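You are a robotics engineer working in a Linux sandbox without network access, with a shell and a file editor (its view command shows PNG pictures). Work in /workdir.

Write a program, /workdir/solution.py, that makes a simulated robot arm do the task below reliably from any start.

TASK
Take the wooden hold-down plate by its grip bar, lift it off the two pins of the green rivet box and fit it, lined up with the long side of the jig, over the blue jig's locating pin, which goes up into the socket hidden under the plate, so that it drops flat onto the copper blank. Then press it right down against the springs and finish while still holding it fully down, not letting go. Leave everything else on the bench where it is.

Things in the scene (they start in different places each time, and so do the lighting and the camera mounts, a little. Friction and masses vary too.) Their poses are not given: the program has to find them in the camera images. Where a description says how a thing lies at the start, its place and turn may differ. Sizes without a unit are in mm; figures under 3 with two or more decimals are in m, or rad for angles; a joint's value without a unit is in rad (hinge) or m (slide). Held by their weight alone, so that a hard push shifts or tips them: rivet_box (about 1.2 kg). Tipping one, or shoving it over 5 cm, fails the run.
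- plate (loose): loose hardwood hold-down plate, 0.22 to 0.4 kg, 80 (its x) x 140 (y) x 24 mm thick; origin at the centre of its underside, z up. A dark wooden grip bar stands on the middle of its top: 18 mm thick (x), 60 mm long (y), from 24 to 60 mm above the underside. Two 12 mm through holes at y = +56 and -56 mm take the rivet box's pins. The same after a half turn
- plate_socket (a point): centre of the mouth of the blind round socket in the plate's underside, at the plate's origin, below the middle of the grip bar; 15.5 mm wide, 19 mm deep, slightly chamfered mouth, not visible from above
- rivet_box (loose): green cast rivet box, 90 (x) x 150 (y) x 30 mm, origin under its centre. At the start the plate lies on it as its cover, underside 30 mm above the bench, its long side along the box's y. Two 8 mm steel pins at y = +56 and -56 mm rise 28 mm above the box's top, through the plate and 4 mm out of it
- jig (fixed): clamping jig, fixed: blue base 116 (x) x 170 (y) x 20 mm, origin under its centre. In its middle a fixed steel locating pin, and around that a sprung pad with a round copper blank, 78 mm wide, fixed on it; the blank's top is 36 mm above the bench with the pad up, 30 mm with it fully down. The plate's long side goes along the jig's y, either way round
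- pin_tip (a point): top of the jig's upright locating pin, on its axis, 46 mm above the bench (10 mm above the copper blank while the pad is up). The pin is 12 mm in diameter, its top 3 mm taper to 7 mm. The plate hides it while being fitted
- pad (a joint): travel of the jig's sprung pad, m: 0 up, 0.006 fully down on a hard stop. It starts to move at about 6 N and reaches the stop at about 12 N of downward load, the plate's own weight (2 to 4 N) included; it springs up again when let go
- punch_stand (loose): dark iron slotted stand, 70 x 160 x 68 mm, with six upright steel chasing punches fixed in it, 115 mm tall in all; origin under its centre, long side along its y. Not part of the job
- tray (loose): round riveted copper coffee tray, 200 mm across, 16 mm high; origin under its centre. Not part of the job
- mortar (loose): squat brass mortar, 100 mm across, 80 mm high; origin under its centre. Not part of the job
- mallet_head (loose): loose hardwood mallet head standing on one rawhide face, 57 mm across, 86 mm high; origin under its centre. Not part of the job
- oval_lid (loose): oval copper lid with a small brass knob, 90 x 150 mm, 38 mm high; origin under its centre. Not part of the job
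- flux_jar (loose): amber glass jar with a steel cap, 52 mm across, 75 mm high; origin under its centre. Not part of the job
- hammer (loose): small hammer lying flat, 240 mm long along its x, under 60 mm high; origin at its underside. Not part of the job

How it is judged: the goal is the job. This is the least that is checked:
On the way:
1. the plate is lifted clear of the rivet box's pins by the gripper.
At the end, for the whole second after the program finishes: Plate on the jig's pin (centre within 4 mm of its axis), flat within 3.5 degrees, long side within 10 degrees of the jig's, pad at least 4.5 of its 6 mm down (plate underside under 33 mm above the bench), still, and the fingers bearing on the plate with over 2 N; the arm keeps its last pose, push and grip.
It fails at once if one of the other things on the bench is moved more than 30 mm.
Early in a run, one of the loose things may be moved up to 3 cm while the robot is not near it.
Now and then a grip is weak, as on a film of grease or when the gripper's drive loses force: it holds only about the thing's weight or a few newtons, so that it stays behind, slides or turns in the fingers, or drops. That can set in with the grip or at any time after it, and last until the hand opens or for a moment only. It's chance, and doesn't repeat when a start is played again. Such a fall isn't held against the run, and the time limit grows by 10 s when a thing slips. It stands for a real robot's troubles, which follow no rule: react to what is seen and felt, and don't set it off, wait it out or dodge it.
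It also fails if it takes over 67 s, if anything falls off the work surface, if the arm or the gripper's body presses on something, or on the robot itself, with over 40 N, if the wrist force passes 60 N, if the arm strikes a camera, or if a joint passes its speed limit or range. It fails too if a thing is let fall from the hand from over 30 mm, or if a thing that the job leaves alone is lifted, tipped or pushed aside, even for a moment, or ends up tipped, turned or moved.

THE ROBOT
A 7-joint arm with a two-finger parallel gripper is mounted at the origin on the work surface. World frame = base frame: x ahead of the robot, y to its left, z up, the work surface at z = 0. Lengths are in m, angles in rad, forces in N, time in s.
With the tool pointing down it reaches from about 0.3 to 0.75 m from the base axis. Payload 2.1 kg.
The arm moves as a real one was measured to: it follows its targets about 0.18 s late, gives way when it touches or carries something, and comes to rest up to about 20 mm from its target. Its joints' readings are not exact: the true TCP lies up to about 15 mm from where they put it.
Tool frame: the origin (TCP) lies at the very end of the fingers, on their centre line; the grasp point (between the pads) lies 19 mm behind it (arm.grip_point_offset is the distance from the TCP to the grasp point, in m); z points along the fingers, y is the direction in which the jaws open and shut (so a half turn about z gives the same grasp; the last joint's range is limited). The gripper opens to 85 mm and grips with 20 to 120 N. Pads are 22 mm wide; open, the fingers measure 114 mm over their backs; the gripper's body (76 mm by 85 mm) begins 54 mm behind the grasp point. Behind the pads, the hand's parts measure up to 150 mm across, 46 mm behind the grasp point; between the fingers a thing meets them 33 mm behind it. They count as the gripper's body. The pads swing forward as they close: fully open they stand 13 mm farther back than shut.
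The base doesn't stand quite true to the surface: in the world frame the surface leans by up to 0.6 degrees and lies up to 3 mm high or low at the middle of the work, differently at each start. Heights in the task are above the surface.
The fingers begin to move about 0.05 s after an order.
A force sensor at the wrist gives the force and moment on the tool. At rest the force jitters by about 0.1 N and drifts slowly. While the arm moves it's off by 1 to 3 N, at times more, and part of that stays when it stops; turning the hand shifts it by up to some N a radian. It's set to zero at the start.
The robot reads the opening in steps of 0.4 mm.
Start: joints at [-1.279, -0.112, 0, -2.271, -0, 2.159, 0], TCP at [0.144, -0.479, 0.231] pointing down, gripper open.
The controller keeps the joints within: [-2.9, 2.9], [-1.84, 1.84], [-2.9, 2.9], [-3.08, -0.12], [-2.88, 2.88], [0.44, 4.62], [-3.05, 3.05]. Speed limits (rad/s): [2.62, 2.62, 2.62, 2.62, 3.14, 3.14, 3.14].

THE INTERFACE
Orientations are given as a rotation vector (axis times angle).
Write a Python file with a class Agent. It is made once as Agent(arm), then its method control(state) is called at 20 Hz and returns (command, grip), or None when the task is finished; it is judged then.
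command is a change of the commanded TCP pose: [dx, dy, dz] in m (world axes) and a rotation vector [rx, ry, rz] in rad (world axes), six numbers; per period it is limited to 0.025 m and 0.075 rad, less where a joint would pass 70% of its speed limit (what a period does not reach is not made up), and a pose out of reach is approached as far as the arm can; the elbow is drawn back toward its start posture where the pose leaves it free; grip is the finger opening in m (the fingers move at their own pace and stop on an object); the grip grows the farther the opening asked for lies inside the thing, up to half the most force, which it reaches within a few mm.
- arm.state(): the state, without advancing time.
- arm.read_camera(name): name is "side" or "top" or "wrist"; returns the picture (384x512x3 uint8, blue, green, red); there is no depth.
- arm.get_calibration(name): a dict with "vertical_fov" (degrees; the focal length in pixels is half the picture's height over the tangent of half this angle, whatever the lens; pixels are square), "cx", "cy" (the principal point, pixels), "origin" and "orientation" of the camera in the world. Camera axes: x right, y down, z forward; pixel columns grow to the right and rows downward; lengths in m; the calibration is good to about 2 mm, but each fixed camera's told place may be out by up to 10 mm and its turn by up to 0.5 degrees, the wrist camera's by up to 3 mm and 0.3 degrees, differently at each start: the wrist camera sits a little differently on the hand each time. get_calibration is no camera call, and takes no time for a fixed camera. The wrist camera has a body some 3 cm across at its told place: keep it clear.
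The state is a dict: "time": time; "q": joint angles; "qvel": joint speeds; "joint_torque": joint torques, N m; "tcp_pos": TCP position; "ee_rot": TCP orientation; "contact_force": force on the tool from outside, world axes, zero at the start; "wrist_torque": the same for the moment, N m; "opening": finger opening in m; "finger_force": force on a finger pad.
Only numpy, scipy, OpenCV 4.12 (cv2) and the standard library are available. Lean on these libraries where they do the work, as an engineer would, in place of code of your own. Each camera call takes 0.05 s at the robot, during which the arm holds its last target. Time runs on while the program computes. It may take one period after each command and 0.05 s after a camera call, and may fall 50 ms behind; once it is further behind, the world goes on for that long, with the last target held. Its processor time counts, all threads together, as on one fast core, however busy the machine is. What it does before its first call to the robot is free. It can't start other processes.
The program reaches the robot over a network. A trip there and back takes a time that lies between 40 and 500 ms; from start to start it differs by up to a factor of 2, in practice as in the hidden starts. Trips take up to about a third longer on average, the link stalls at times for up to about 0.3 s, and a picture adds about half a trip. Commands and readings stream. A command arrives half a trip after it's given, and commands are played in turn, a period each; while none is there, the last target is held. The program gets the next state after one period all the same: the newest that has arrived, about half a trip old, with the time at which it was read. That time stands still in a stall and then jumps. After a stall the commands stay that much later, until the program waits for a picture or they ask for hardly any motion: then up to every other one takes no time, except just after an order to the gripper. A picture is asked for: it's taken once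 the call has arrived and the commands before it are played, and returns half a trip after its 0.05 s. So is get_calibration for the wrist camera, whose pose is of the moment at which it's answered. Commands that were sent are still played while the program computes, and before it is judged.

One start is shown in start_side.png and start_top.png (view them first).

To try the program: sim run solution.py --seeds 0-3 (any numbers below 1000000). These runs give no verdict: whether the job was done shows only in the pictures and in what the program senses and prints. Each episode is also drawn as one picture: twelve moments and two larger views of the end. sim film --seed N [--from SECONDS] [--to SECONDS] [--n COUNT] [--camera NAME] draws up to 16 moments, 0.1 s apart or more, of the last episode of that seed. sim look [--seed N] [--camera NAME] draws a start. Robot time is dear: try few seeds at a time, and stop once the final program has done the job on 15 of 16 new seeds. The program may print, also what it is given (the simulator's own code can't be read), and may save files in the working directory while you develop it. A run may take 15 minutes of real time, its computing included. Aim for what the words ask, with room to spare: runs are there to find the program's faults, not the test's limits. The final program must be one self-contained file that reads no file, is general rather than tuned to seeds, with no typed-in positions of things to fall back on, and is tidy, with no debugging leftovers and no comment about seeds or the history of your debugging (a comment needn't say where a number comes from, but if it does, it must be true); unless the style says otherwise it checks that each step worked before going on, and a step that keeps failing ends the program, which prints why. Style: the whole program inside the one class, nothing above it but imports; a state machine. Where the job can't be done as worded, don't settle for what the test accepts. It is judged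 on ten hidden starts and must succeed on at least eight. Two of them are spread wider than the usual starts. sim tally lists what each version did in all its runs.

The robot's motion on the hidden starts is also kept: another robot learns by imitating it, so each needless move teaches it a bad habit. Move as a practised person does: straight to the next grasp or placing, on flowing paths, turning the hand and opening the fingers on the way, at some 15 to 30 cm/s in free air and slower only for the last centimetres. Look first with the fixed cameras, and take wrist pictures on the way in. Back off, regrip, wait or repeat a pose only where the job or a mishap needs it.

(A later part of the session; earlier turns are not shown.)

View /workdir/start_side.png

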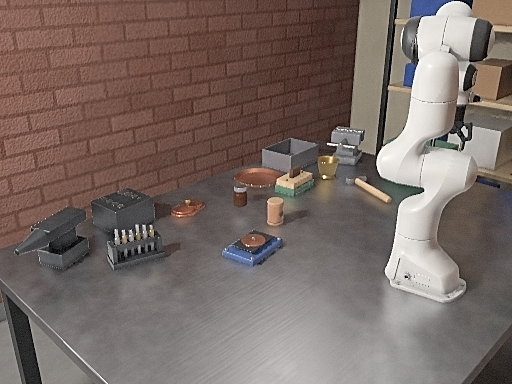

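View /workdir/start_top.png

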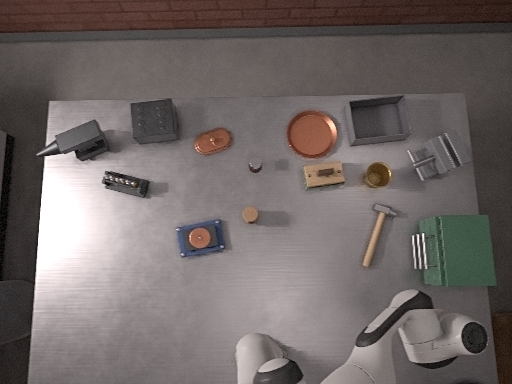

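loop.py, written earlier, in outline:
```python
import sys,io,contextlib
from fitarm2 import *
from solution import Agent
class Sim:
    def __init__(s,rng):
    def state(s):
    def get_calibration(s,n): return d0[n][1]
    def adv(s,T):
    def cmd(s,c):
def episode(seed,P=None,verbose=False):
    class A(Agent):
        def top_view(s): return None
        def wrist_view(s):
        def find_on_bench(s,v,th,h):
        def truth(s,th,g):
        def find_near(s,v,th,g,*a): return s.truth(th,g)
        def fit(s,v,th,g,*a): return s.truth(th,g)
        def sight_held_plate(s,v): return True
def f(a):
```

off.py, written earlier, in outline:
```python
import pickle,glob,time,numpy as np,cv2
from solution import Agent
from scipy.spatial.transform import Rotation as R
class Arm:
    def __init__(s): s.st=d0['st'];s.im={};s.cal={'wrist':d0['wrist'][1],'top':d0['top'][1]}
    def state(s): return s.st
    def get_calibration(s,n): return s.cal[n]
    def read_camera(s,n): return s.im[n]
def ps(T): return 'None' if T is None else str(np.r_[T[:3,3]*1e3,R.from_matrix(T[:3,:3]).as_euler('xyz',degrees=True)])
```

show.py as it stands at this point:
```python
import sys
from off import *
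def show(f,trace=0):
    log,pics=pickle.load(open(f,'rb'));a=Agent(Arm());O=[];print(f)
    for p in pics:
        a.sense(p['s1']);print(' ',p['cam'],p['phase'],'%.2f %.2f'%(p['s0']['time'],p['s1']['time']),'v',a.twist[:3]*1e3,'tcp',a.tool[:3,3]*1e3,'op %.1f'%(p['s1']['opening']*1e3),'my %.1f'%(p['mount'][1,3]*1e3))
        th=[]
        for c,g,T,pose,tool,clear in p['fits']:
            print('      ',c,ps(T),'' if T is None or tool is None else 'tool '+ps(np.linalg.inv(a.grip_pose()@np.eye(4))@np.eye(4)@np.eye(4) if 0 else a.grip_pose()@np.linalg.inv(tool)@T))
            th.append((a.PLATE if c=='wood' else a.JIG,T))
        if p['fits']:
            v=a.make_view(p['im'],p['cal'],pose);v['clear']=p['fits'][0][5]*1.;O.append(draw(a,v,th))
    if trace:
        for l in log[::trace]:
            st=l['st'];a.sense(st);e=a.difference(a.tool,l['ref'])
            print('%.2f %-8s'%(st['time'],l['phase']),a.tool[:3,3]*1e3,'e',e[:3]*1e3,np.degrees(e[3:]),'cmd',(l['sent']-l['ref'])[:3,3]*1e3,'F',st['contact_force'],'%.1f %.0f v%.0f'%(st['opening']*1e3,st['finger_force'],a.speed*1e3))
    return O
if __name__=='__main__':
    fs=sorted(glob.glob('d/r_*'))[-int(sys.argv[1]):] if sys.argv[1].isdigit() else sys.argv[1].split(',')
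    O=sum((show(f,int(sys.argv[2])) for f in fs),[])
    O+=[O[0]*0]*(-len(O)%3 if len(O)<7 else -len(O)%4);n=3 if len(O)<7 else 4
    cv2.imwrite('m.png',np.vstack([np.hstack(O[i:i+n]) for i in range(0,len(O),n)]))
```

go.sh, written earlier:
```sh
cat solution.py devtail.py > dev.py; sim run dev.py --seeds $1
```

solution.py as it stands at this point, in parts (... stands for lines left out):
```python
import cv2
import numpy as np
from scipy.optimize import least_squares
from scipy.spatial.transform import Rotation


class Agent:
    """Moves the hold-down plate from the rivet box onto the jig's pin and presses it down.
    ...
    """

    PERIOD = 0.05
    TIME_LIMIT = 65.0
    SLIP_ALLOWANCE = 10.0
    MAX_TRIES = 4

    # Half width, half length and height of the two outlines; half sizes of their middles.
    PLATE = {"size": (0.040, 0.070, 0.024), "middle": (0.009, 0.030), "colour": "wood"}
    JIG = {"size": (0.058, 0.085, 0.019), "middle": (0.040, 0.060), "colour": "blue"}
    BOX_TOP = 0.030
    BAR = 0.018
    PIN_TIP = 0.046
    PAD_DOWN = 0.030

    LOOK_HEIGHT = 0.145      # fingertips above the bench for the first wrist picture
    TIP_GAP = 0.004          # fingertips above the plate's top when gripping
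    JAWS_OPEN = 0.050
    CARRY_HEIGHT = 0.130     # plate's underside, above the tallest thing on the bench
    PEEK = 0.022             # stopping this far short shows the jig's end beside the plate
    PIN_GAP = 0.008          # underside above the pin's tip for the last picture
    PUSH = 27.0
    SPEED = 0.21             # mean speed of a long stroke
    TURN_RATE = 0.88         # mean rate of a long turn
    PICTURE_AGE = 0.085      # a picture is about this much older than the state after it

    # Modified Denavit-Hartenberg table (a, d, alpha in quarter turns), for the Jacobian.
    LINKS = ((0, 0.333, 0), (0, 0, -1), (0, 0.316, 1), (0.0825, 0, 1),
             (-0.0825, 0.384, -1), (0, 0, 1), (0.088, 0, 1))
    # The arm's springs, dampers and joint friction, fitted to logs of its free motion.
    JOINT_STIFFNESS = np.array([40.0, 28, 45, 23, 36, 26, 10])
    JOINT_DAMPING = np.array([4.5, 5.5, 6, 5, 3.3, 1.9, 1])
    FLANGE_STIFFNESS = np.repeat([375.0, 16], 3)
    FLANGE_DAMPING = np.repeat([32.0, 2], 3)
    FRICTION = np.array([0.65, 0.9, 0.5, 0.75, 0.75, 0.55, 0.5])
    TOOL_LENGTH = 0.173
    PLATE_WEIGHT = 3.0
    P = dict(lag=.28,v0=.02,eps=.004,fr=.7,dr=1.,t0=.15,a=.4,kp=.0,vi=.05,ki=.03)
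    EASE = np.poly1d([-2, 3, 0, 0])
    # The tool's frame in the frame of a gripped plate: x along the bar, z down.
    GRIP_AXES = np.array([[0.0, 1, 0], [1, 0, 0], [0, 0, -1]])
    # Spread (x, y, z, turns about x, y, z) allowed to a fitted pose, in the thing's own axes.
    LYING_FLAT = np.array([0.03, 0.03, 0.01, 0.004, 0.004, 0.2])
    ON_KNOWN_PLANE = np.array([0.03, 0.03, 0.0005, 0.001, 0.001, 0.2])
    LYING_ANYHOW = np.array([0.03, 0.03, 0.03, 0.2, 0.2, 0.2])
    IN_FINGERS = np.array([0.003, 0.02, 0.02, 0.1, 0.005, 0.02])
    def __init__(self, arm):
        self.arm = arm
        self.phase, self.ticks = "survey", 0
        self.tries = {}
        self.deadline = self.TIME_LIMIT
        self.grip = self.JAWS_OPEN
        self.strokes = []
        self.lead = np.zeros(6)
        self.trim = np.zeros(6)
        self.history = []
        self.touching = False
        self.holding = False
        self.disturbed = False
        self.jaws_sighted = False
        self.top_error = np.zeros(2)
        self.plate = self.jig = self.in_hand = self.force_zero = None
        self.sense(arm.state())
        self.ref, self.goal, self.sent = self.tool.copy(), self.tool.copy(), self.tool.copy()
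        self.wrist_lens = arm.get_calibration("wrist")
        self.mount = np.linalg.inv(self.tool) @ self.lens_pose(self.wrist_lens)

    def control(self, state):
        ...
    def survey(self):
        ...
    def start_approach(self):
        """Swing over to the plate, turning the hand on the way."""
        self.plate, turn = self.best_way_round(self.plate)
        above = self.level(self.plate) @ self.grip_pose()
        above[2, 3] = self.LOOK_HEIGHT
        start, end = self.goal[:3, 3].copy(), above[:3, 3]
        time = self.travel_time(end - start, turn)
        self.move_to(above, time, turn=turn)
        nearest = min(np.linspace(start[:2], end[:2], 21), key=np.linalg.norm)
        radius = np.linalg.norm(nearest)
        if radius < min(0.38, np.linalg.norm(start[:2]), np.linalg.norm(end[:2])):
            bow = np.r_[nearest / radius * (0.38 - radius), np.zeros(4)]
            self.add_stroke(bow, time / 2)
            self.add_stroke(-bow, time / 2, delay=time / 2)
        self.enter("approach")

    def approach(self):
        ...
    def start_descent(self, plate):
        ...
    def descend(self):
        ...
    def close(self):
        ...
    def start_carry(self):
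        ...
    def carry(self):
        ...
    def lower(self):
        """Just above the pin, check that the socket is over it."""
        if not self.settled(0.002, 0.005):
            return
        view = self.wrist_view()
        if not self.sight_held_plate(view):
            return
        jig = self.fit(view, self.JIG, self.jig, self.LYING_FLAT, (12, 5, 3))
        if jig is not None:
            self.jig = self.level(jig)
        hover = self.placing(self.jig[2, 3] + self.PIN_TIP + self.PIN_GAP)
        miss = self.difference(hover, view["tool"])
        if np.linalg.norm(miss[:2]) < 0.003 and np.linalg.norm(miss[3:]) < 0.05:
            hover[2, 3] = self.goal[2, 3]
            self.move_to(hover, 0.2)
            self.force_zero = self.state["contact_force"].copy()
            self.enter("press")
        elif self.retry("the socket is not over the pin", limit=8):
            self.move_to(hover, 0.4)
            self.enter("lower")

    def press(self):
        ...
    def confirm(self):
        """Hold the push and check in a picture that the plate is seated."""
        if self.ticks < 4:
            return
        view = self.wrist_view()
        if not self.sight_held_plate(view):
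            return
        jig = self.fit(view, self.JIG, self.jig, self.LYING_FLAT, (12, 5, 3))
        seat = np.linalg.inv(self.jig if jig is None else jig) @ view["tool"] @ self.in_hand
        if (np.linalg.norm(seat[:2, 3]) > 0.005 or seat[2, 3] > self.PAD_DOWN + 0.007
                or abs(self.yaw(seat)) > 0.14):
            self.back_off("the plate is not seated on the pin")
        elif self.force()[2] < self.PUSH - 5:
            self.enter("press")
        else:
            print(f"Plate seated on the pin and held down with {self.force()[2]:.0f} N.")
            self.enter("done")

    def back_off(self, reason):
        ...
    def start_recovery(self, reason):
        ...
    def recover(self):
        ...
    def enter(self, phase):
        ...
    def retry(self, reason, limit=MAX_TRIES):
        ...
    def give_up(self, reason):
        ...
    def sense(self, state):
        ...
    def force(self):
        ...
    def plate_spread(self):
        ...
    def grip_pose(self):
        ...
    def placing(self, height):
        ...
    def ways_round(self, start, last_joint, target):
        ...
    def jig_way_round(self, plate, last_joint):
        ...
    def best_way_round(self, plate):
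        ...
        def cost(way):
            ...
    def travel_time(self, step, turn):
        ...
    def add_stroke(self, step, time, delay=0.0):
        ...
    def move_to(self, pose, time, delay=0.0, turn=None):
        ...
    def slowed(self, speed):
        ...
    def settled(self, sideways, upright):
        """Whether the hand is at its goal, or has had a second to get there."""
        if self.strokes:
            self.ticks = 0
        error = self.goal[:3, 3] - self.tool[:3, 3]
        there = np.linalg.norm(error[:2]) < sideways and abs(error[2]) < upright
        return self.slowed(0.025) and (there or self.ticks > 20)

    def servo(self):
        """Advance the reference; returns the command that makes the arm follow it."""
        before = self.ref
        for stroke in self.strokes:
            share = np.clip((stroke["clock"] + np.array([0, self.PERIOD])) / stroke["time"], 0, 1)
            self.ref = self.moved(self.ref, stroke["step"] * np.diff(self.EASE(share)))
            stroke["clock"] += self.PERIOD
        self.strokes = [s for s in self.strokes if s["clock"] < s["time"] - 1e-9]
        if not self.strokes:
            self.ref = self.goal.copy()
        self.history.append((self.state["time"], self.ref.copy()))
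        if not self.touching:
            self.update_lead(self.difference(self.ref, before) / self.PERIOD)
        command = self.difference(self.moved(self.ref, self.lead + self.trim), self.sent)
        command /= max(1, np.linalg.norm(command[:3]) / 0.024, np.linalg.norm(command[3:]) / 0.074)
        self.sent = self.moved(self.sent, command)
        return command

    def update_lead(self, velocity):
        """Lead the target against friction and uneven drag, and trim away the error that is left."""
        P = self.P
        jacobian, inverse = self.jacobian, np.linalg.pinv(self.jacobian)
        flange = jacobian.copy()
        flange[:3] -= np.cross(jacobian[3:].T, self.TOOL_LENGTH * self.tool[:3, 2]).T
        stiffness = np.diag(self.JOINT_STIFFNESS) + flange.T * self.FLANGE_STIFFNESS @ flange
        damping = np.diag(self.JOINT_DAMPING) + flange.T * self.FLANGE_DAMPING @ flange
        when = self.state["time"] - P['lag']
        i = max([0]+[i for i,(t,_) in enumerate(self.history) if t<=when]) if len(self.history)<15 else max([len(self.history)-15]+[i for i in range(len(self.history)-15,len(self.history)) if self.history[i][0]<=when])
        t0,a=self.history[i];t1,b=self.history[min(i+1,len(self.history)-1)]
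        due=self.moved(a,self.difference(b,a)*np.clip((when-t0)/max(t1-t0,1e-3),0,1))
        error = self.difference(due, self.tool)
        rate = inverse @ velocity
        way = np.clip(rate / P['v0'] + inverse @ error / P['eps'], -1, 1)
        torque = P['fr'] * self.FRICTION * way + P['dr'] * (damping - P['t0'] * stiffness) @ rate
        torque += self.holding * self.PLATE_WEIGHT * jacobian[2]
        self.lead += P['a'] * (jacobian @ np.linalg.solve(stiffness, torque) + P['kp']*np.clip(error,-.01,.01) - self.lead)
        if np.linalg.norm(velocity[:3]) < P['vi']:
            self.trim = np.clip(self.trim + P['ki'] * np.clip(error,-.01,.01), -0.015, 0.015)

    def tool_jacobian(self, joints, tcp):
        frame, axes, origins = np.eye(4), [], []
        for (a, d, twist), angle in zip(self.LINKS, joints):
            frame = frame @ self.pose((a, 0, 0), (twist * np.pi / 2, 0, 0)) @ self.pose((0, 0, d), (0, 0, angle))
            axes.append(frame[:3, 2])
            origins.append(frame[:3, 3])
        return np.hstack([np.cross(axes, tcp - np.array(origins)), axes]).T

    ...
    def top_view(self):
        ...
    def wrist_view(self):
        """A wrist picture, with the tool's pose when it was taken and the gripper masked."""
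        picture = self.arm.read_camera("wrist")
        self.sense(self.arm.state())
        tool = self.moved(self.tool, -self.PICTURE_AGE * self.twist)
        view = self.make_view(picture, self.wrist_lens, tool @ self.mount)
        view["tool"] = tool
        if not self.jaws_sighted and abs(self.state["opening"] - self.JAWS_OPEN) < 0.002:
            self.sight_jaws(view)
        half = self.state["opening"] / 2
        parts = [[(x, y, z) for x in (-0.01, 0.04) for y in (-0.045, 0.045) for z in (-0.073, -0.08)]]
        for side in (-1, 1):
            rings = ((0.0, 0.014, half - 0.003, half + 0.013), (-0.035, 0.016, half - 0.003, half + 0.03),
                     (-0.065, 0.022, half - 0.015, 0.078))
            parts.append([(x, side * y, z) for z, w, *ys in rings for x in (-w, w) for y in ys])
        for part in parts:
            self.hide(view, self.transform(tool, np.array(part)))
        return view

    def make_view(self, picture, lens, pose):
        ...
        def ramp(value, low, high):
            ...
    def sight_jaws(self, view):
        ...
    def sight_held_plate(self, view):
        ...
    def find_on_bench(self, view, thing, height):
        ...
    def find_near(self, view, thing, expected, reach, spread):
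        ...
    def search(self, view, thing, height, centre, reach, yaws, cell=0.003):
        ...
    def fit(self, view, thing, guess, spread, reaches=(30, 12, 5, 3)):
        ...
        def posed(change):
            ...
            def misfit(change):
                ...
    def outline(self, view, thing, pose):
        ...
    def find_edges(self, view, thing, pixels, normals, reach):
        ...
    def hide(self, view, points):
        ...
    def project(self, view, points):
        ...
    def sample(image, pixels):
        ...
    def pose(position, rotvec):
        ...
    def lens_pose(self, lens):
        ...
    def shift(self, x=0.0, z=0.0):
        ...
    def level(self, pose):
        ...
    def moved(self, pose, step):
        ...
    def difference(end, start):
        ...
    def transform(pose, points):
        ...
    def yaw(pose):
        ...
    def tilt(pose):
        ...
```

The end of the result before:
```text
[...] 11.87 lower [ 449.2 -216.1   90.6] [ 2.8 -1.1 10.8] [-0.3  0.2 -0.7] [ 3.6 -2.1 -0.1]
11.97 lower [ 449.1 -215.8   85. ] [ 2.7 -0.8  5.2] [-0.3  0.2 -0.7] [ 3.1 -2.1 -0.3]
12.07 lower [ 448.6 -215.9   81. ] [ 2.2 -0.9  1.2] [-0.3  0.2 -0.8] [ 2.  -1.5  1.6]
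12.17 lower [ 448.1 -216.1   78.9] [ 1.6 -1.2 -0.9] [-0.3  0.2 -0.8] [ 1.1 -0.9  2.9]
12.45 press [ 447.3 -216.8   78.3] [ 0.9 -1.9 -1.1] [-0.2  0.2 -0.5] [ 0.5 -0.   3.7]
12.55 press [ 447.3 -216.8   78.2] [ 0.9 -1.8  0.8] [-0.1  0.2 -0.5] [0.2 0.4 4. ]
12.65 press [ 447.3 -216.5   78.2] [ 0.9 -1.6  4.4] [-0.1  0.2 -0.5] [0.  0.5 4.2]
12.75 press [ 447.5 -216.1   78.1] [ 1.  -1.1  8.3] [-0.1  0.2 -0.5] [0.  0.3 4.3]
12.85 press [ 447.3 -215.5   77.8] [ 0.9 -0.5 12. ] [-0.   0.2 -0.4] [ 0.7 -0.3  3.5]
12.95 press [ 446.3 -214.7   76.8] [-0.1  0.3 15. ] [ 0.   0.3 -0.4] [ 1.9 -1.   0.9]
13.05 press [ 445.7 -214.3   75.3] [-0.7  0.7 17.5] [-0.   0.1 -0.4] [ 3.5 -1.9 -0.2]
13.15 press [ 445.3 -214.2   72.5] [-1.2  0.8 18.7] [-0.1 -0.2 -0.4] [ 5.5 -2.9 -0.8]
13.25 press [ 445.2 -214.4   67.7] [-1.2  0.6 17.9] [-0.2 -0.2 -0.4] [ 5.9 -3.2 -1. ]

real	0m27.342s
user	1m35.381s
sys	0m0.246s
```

```bash
cd /workdir; export OMP_NUM_THREADS=1 OPENBLAS_NUM_THREADS=1; cat > tune.py <<'E'
from loop import *
from multiprocessing import Pool
pool=Pool(4);np.set_printoptions(precision=2)
def ev(P,seeds=range(24)): return np.array(pool.map(f,[(s,P) for s in seeds]))
keys=['lag','v0','eps','fr','a','kp','ki'];m=np.log([.28,.02,.008,.7,.4,.15,.015]);sd=np.array([.15,.7,.7,.25,.4,.8,.8]);rng=np.random.default_rng(0)
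for g in range(5):
    C=m+sd*rng.normal(size=(14,7));C[0]=m;C[:,4]=np.minimum(C[:,4],0);sc=[]
    for c in C:
        P=dict(zip(keys,np.exp(c)),dr=0,vi=.001);r=ev(P);sc.append(r.mean(0)@WT)
        if len(sc)==1:print({k:round(float(v),3) for k,v in P.items()},r.mean(0),r.max(0),sc[0],flush=True)
    B=C[np.argsort(sc)[:4]];m=B.mean(0);sd=.6*sd+.4*B.std(0)
print(np.exp(m))
E
time python3 tune.py
```

```text
{'lag': 0.28, 'v0': 0.02, 'eps': 0.008, 'fr': 0.7, 'a': 0.4, 'kp': 0.15, 'ki': 0.015, 'dr': 0.0, 'vi': 0.001} [1.92 1.17 1.18 1.36 0.5  1.48 1.41 1.23 0.41 0.46 2.3  1.4  0.04 0.09] [3.89 2.25 2.63 4.45 0.79 1.65 3.37 2.29 3.19 0.71 3.74 2.79 1.   0.11] 17.608909929048497
{'lag': 0.322, 'v0': 0.021, 'eps': 0.006, 'fr': 0.703, 'a': 0.57, 'kp': 0.141, 'ki': 0.037, 'dr': 0.0, 'vi': 0.001} [1.72 0.94 0.93 0.73 0.49 1.47 1.32 1.16 0.02 0.44 2.38 1.49 0.   0.14] [2.35 2.18 1.68 2.85 0.71 1.65 3.28 2.71 0.39 0.83 3.27 2.81 0.   0.17] 16.30788506512958
{'lag': 0.33, 'v0': 0.023, 'eps': 0.006, 'fr': 0.708, 'a': 0.64, 'kp': 0.209, 'ki': 0.032, 'dr': 0.0, 'vi': 0.001} [1.76 0.98 0.97 0.65 0.48 1.47 1.17 1.05 0.01 0.42 2.35 1.4  0.   0.16] [2.35 2.29 1.86 2.78 0.65 1.6  3.03 2.46 0.2  0.81 3.17 2.6  0.   0.19] 16.167630657145807
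{'lag': 0.33, 'v0': 0.023, 'eps': 0.007, 'fr': 0.704, 'a': 0.653, 'kp': 0.217, 'ki': 0.02, 'dr': 0.0, 'vi': 0.001} [1.81 1.07 1.01 0.75 0.48 1.46 1.13 1.03 0.04 0.44 2.31 1.39 0.   0.16] [2.4  2.32 1.73 2.95 0.65 1.55 2.79 2.4  0.66 0.77 3.27 2.61 0.   0.19] 16.382510976479757
{'lag': 0.329, 'v0': 0.024, 'eps': 0.007, 'fr': 0.639, 'a': 0.818, 'kp': 0.243, 'ki': 0.02, 'dr': 0.0, 'vi': 0.001} [1.81 1.12 1.06 0.68 0.51 1.46 1.14 1.02 0.02 0.48 2.39 1.25 0.   0.17] [2.35 2.38 1.72 2.82 0.74 1.6  2.8  2.14 0.49 0.81 3.48 2.53 0.   0.21] 16.25422436534127
[0.31 0.03 0.01 0.65 0.84 0.39 0.02]

real	4m18.712s
user	16m12.060s
sys	0m0.489s
```

```bash
cd /workdir; export OMP_NUM_THREADS=1; cat > bundle.py <<'E'
from off import *
from scipy.optimize import least_squares
np.set_printoptions(precision=2)
obs=[]
def add(a,v,th,T,key):
    for _ in range(2):T=a.fit(v,th,T,a.LYING_FLAT*[1,1,1,5,5,1],(3,3))
    P,s,n=a.outline(v,th,T);px=a.project(v,a.transform(T,P));o,f,_=a.find_edges(v,th,px,n,3)
    obs.append((v,th,T,P[f],n[f],(px+o[:,None]*n)[f],key,s[f]))
for k in (0,1):
    log,pics,top=pickle.load(open(f'd/p1_{k}.pkl','rb'))
    arm=Arm();a=Agent(arm);arm.im['top'],arm.cal['top']=top;v=a.top_view()
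    p=a.find_on_bench(v,a.PLATE,.03);j=a.find_on_bench(v,a.JIG,0)
    for i,(im,cal,s0,s1) in enumerate(pics):
        arm.im['wrist']=im;arm.st=s1;v=a.wrist_view();th,e=(a.PLATE,p) if i<2 else (a.JIG,j)
        add(a,v,th,a.find_near(v,th,e,.05,a.LYING_FLAT),k*2+(i>=2))
def res(x):
    r=[]
    for i,(v,th,T,P,n,e,key,s) in enumerate(obs):
        c=x[6+6*i:12+6*i];P=P.copy();w=th is a.PLATE
        q=a.project(v,a.transform(T@a.pose(c[:3]*1e-3,c[3:]*1e-3),P));d=(q-v['centre'])/v['focal'];q=v['centre']+d*v['focal']*(1+x[0]*(d**2).sum(1,keepdims=True))
        r.append(((q-e)*n).sum(1)+x[1+w])
    return r
def zs(x): return np.array([(o[2]@a.pose(x[6+6*i:9+6*i]*1e-3,[0,0,0]))[2,3]*1e3 for i,o in enumerate(obs)])
for free in([],[0],[1,2],[0,1,2]):
    m=np.ones(6+6*len(obs));m[:6]=0;m[free]=1
    o=least_squares(lambda x:np.r_[np.concatenate(res(x*m)),x*1e-3],0*m,loss='soft_l1',f_scale=.5)
    print(free,o.x[:3],o.cost,zs(o.x))
E
python3 bundle.py
```

```text
[] [0. 0. 0.] 78.85673672794357 [34.77 35.2   0.42  0.67  1.4  38.92 37.98  2.68  2.68  2.8 ]
[0] [ 0.02 -0.    0.  ] 77.6794322251594 [34.39 34.56 -0.05  0.04  0.28 38.56 37.57  2.26  2.12  2.16]
[1, 2] [ 0.   -1.23  0.54] 72.89862515033552 [32.22 33.22  5.2   3.65  4.46 36.61 36.55  7.69  5.71  5.22]
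[0, 1, 2] [ 0.02 -1.09  0.65] 71.79669196685691 [31.34 32.21  4.18  2.69  2.81 35.8  35.85  6.69  4.81  4.31]
```

```bash
cd /workdir; python3 - <<'E'
s=open('solution.py').read()
a=s.index("    def servo(self):");b=s.index("    def tool_jacobian")
s=s[:a]+'''    def servo(self):
        """Advance the reference; returns the command that makes the arm follow it."""
        for stroke in self.strokes:
            share = np.clip((stroke["clock"] + np.array([0, self.PERIOD])) / stroke["time"], 0, 1)
            self.ref = self.moved(self.ref, stroke["step"] * np.diff(share ** 2 * (3 - 2 * share)))
            stroke["clock"] += self.PERIOD
        self.strokes = [s for s in self.strokes if s["clock"] < s["time"] - 1e-9]
        if not self.strokes:
            self.ref = self.goal.copy()
        self.recent.append(self.ref.copy())
        if not self.touching:
            self.update_lead()
        command = self.difference(self.moved(self.ref, self.lead + self.trim), self.sent)
        command /= max(1, np.linalg.norm(command[:3]) / 0.024, np.linalg.norm(command[3:]) / 0.074)
        self.sent = self.moved(self.sent, command)
        return command

    def update_lead(self):
        """Lead the target by most of what friction and the load hold the arm back."""
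        flange = self.jacobian.copy()
        flange[:3] -= np.cross(flange[3:].T, self.TOOL_LENGTH * self.tool[:3, 2]).T
        stiffness = np.diag(self.JOINT_STIFFNESS) + flange.T * self.FLANGE_STIFFNESS @ flange
        velocity = self.difference(self.recent[-1], self.recent[-2]) / self.PERIOD
        error = self.difference(self.recent[0], self.tool)
        way = np.clip(np.linalg.pinv(self.jacobian) @ (velocity / 0.025 + error / 0.007), -1, 1)
        torque = 0.7 * self.FRICTION * way + self.holding * self.PLATE_WEIGHT * self.jacobian[2]
        error = np.clip(error, -0.01, 0.01)
        self.lead += 0.6 * (self.jacobian @ np.linalg.solve(stiffness, torque) + 0.2 * error - self.lead)
        if self.phase in ("descend", "lower") and self.slowed(0.012):
            self.trim = np.clip(self.trim + 0.05 * error, -0.015, 0.015)

'''+s[b:]
import re
s=re.sub(r"    (JOINT_DAMPING|FLANGE_DAMPING|P|EASE) = .*\n","",s)
s=s.replace("The arm's springs, dampers and joint friction","The arm's springs and joint friction")
s=s.replace("    TOOL_LENGTH = 0.173\n    PLATE_WEIGHT = 3.0\n","    LAG_PERIODS = 7\n    TOOL_LENGTH = 0.173\n    PLATE_WEIGHT = 3.0\n")
s=s.replace("        self.history = []\n","")
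s=s.replace("        self.wrist_lens =","        self.recent = deque([self.tool.copy()] * 2, maxlen=self.LAG_PERIODS + 1)\n        self.wrist_lens =")
s=s.replace("import cv2\n","from collections import deque\n\nimport cv2\n",1)
s=s.replace("        self.sense(self.arm.state())\n        tool =","        self.sense(self.arm.state())\n        self.recent.extend([self.ref.copy()] * 3)\n        tool =")
s=s.replace("(0.040, 0.070, 0.024)","(0.0403, 0.0703, 0.024)").replace("(0.058, 0.085, 0.019)","(0.0572, 0.0843, 0.019)")
s=s.replace("# Half width, half length and height of the two outlines; half sizes of their middles.","# Half width, half length and height of the outlines as the cameras see them (the jig's\n    # edges are rounded), and the half sizes of their differently coloured middles.")
s=s.replace("TIP_GAP = 0.004","TIP_GAP = 0.006").replace("PIN_GAP = 0.008","PIN_GAP = 0.007")
s=s.replace("self.jig, self.LYING_FLAT, (12, 5, 3))","self.jig, self.ON_KNOWN_PLANE, (12, 5, 3))")
s=s.replace("0.38 - radius), np.zeros(4)","0.38 - radius), np.zeros(4)")
open('solution.py','w').write(s)
E
sh go.sh 1-4; python3 show.py 4 0
```

View /workdir/m.png

```text
seed 1: ran (13.8 s, 0.05 s of it while the program computed)
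  peaks (forces smoothed over 0.04 s; joint_speed as a share of its limit): {'wrist_N': 25.26, 'joint_speed': 0.34}
  printed:
    Plate seated on the pin and held down with 27 N.
    d/r_1799215179978592176.pkl approach@0.0 descend@2.8 close@5.1 carry@5.6 lower@8.4 press@10.0 confirm@12.1 done@12.3
seed 2: ran (17.6 s, 0.12 s of it while the program computed)
  peaks (forces smoothed over 0.04 s; joint_speed as a share of its limit): {'wrist_N': 27.55, 'joint_speed': 0.22}
  printed:
    7.8 s: the fingers are not lined up with the bar; trying again.
    Plate seated on the pin and held down with 29 N.
    d/r_1799215185366625140.pkl approach@0.2 descend@4.9 close@8.5 carry@9.1 lower@11.9 press@13.7 confirm@15.8 done@16.0
seed 3: ran (14.0 s, 0.06 s of it while the program computed)
  peaks (forces smoothed over 0.04 s; joint_speed as a share of its limit): {'wrist_N': 27.44, 'joint_speed': 0.3}
  printed:
    Plate seated on the pin and held down with 28 N.
    d/r_1799215180929172756.pkl approach@0.0 descend@2.7 close@4.9 carry@5.5 lower@8.3 press@10.3 confirm@12.2 done@12.4
seed 4: ran (17.29 s, 0.06 s of it while the program computed)
  peaks (forces smoothed over 0.04 s; joint_speed as a share of its limit): {'wrist_N': 26.09, 'joint_speed': 0.19}
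  printed:
    7.3 s: the fingers are not lined up with the bar; trying again.
    Plate seated on the pin and held down with 28 N.
    d/r_1799215184145763027.pkl approach@0.1 descend@4.3 close@8.5 carry@9.1 lower@11.4 press@13.2 confirm@15.5 done@15.7
seed 1 drawn, picture: /workdir/pics/film_9_1.png
seed 2 drawn, picture: /workdir/pics/film_9_2.png
seed 3 drawn, picture: /workdir/pics/film_9_3.png
seed 4 drawn, picture: /workdir/pics/film_9_4.png
4 run
d/r_1799215179978592176.pkl
  top survey 0.03 0.17 v [0.3 0.2 0.1] tcp [ 143.7 -478.3  229.4] op 85.5 my -4.4
       wood [ 403.  -125.8   30.    -0.     0.    30.5] 
       blue [578.2 206.    0.   -0.    0.  173.7] 
  wrist approach 2.83 3.00 v [ -3.7 -15.1   4.2] tcp [ 400.1 -125.   143. ] op 50.0 my -4.4
       wood [ 414.  -155.8   32.5    0.    -0.  -148.4] tool [  5.   35.3 -79.9   0.4  -0.1   0.5]
  wrist descend 5.06 5.22 v [-0.9 -3.1 -0.1] tcp [ 414.  -155.2   61.5] op 50.0 my -7.1
       wood [ 412.4 -152.9   31.4    0.    -0.  -148.4] tool [ 0.4 -2.5 -0.   0.2 -0.  -0.2]
  wrist carry 8.42 8.58 v [ 11.5 -26.2   5.9] tcp [585.  153.9 155. ] op 17.2 my -7.1
       wood [583.8 158.6 124.6   0.8  -0.2 174.8] tool [ 0.3 -2.3  0.1  0.9 -0.   0. ]
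       blue [594.8 174.6   1.2  -0.    0.  174.2] tool [  -9.5  -19.  -123.3    0.1    0.2   -0.6]
  wrist lower 10.03 10.19 v [ 4.4 -7.1  1.6] tcp [593.2 171.7  81.8] op 17.2 my -7.1
       wood [592.4 174.4  52.2   1.5  -0.6 174.3] tool [ 0.4 -2.3  0.5  1.1 -0.  -0. ]
       blue [593.9 176.3   1.1  -0.    0.  174.5] tool [ -1.4  -4.6 -50.5  -0.4   0.5   0.2]
  wrist confirm 12.29 12.47 v [-0.4  0.7  0.4] tcp [594.5 174.2  60.6] op 17.2 my -7.1
       wood [594.6 176.3  31.2   1.2   0.3 174.1] tool [ 0.3 -2.3  0.6  0.9 -0.  -0. ]
       blue [593.4 176.9   1.2   0.    0.  174.4] tool [  1.7  -3.  -29.3  -0.3  -0.3   0.3]
d/r_1799215180929172756.pkl
  top survey 0.04 0.22 v [ 0.2 -0.  -0.3] tcp [ 143.6 -478.2  229.3] op 85.5 my -4.4
       wood [ 445.6 -231.4   30.     0.    -0.     5.9] 
       blue [517.9 120.5   0.1  -0.   -0.  157.1] 
  wrist approach 2.68 2.88 v [ -3.3 -16.2   0.9] tcp [ 443.  -228.1  142.8] op 50.0 my -4.4
       wood [ 441.6 -237.1   28.9    0.8    0.  -174.1] tool [  2.1  11.1 -83.8   1.3   0.4  -0.5]
  wrist descend 4.88 5.05 v [-0.8 -4.4  0.1] tcp [ 441.2 -236.7   56.9] op 50.0 my -3.7
       wood [ 442.7 -233.7   27.3    0.1    0.  -173.8] tool [-1.8 -2.3  0.4  0.2  0.3  0.1]
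  wrist carry 8.26 8.47 v [  5.9 -27.    0. ] tcp [504.2  97.1 154.4] op 17.2 my -3.7
       wood [503.5 102.1 125.3   1.   -0.  157.6] tool [ 1.1 -2.4  0.9  1.   0.3  0.1]
       blue [522.9 116.8   1.3  -0.   -0.  157.4] tool [ -11.8  -23.5 -123.    -0.     0.3   -0.2]
  wrist lower 10.28 10.47 v [ 3.5 -0.8  0.5] tcp [522.  112.9  81.4] op 17.2 my -3.7
       wood [521.4 115.5  52.4   1.6  -0.  157.5] tool [ 1.1 -2.3  1.1  1.2  0.3  0.1]
       blue [522.8 118.5   1.    0.    0.  157.2] tool [  0.7  -6.1 -50.3  -0.4   0.3  -0.2]
  wrist confirm 12.43 12.67 v [ 0.3 -0.2  0.3] tcp [522.9 115.6  59.1] op 17.2 my -3.7
       wood [523.2 118.5  30.4   0.3   0.6 156.9] tool [ 1.  -2.3  1.4  1.2  0.3  0.1]
       blue [522.3 119.4  -0.5  -0.    0.  157.3] tool [  2.4  -2.4 -29.6   0.9  -0.3   0.4]
d/r_1799215184145763027.pkl
  top survey 0.06 0.23 v [-0.9 -0.2  0.1] tcp [ 143.7 -478.2  229.3] op 85.5 my -4.4
       wood [615.1 101.3  30.    0.    0.  151. ] 
       blue [ 528.  -146.5    0.1    0.     0.   157.1] 
  wrist approach 4.29 4.67 v [ 3.9 -6.1 -2.9] tcp [614.5 105.  140.6] op 50.0 my -4.4
       wood [629.6  87.8  32.5  -1.2  -0.1 -28.3] tool [ 22.9  -8.7 -78.1  -1.7  -0.5   1.2]
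  wrist descend 7.07 7.28 v [-0.2  4.2  2.1] tcp [627.8  86.6  57.9] op 50.0 my -4.8
       wood [627.7  89.4  32.4  -0.1  -0.  -28.1] tool [-1.4  2.9  4.7  0.2 -0.3  0.2]
  wrist descend 8.47 8.67 v [ 1.3 -3.1  3. ] tcp [628.5  90.4  60.2] op 50.0 my -4.8
       wood [627.9  89.9  32.9  -0.1   0.  -28.2] tool [ 0.1 -0.9  2.9 -0.1 -0.3  0.4]
  wrist carry 11.38 11.58 v [ 2.8 11.8 -0.9] tcp [ 552.  -141.3  157.5] op 17.2 my -4.8
       wood [ 552.  -142.8  128.5   -1.4    0.1  -23.2] tool [ 0.6 -0.2  0.9 -1.1 -0.3  0.2]
       blue [ 537.6 -163.7    7.3   -0.     0.   -22. ] tool [  -3.6  -24.6 -120.4    0.2   -0.3    1.3]
  wrist lower 13.18 13.44 v [0.1 1.  0.1] tcp [ 536.8 -163.7   87.2] op 17.2 my -4.8
       wood [ 537.2 -163.7   58.6    0.6    0.3  -22.1] tool [ 0.7 -0.3  1.5 -0.5 -0.3  0.2]
       blue [ 537.5 -161.4    6.9    0.     0.   -22. ] tool [  0.6   1.  -50.3  -1.1  -0.6   0.3]
  wrist confirm 15.74 15.95 v [0.4 0.4 0.3] tcp [ 537.9 -160.4   61.5] op 17.2 my -4.8
       wood [ 538.2 -161.    33.4   -0.8   -0.4  -21.7] tool [ 0.4 -0.5  1.9 -0.9 -0.3  0.2]
       blue [ 537.1 -160.3    3.9   -0.    -0.   -21.7] tool [ -0.9  -0.3 -27.6  -0.1   0.2   0.2]
d/r_1799215185366625140.pkl
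  top survey 0.18 0.36 v [ 0.7 -1.2  2.1] tcp [ 143.6 -478.2  229.4] op 85.5 my -4.4
       wood [490.4 285.   30.   -0.   -0.  151.9] 
       blue [510.1 -66.9   0.2  -0.   -0.  149.5] 
  wrist approach 4.90 5.24 v [4.  1.3 1.4] tcp [488.7 285.9 140.5] op 50.0 my -4.4
       wood [490.9 273.3  31.   -0.   -0.  -27.9] tool [  9.3 -10.2 -79.2  -0.3  -0.6   0.8]
  wrist descend 7.64 7.84 v [-4.7  5.7 -0.6] tcp [490.2 273.   57.6] op 50.0 my -4.5
       wood [489.1 276.2  31.   -0.    0.  -27.8] tool [-3.   2.7  3.4  0.2 -0.2  0.2]
  wrist descend 8.53 8.72 v [ 2.9 -5.   0. ] tcp [488.9 276.   58.4] op 50.0 my -4.5
       wood [489.  276.1  31.2  -0.    0.  -27.7] tool [ 0.6 -0.1  2.8  0.1 -0.3  0.4]
  wrist carry 11.92 12.16 v [10.7 16.8 -8.9] tcp [520.2 -60.4 158.7] op 17.2 my -4.5
       wood [520.  -61.9 131.4   0.4  -0.4 -30.8] tool [ 0.5  0.2  2.   0.3 -0.3 -0.1]
       blue [503.6 -81.    2.9  -0.   -0.  -30.6] tool [  -4.   -24.8 -126.5   -0.1    0.1    0.1]
  wrist lower 13.66 13.85 v [-1.6  6.3 -2. ] tcp [502.5 -81.1  83.2] op 17.2 my -4.5
       wood [502.9 -81.8  55.6   0.   -0.  -30.6] tool [ 0.5  0.1  2.2  0.2 -0.3 -0. ]
       blue None 
  wrist confirm 16.01 16.20 v [ 1.5 -0.7  1.2] tcp [503.9 -77.6  56.6] op 17.2 my -4.5
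       wood [504.1 -77.9  29.3   0.2  -0.4 -30.5] tool [ 0.4 -0.4  2.9 -0.2 -0.3 -0. ]
       blue [502.6 -77.2   0.   -0.   -0.  -30.2] tool [ -1.2  -0.7 -26.4  -0.5   0.1   0.3]
```

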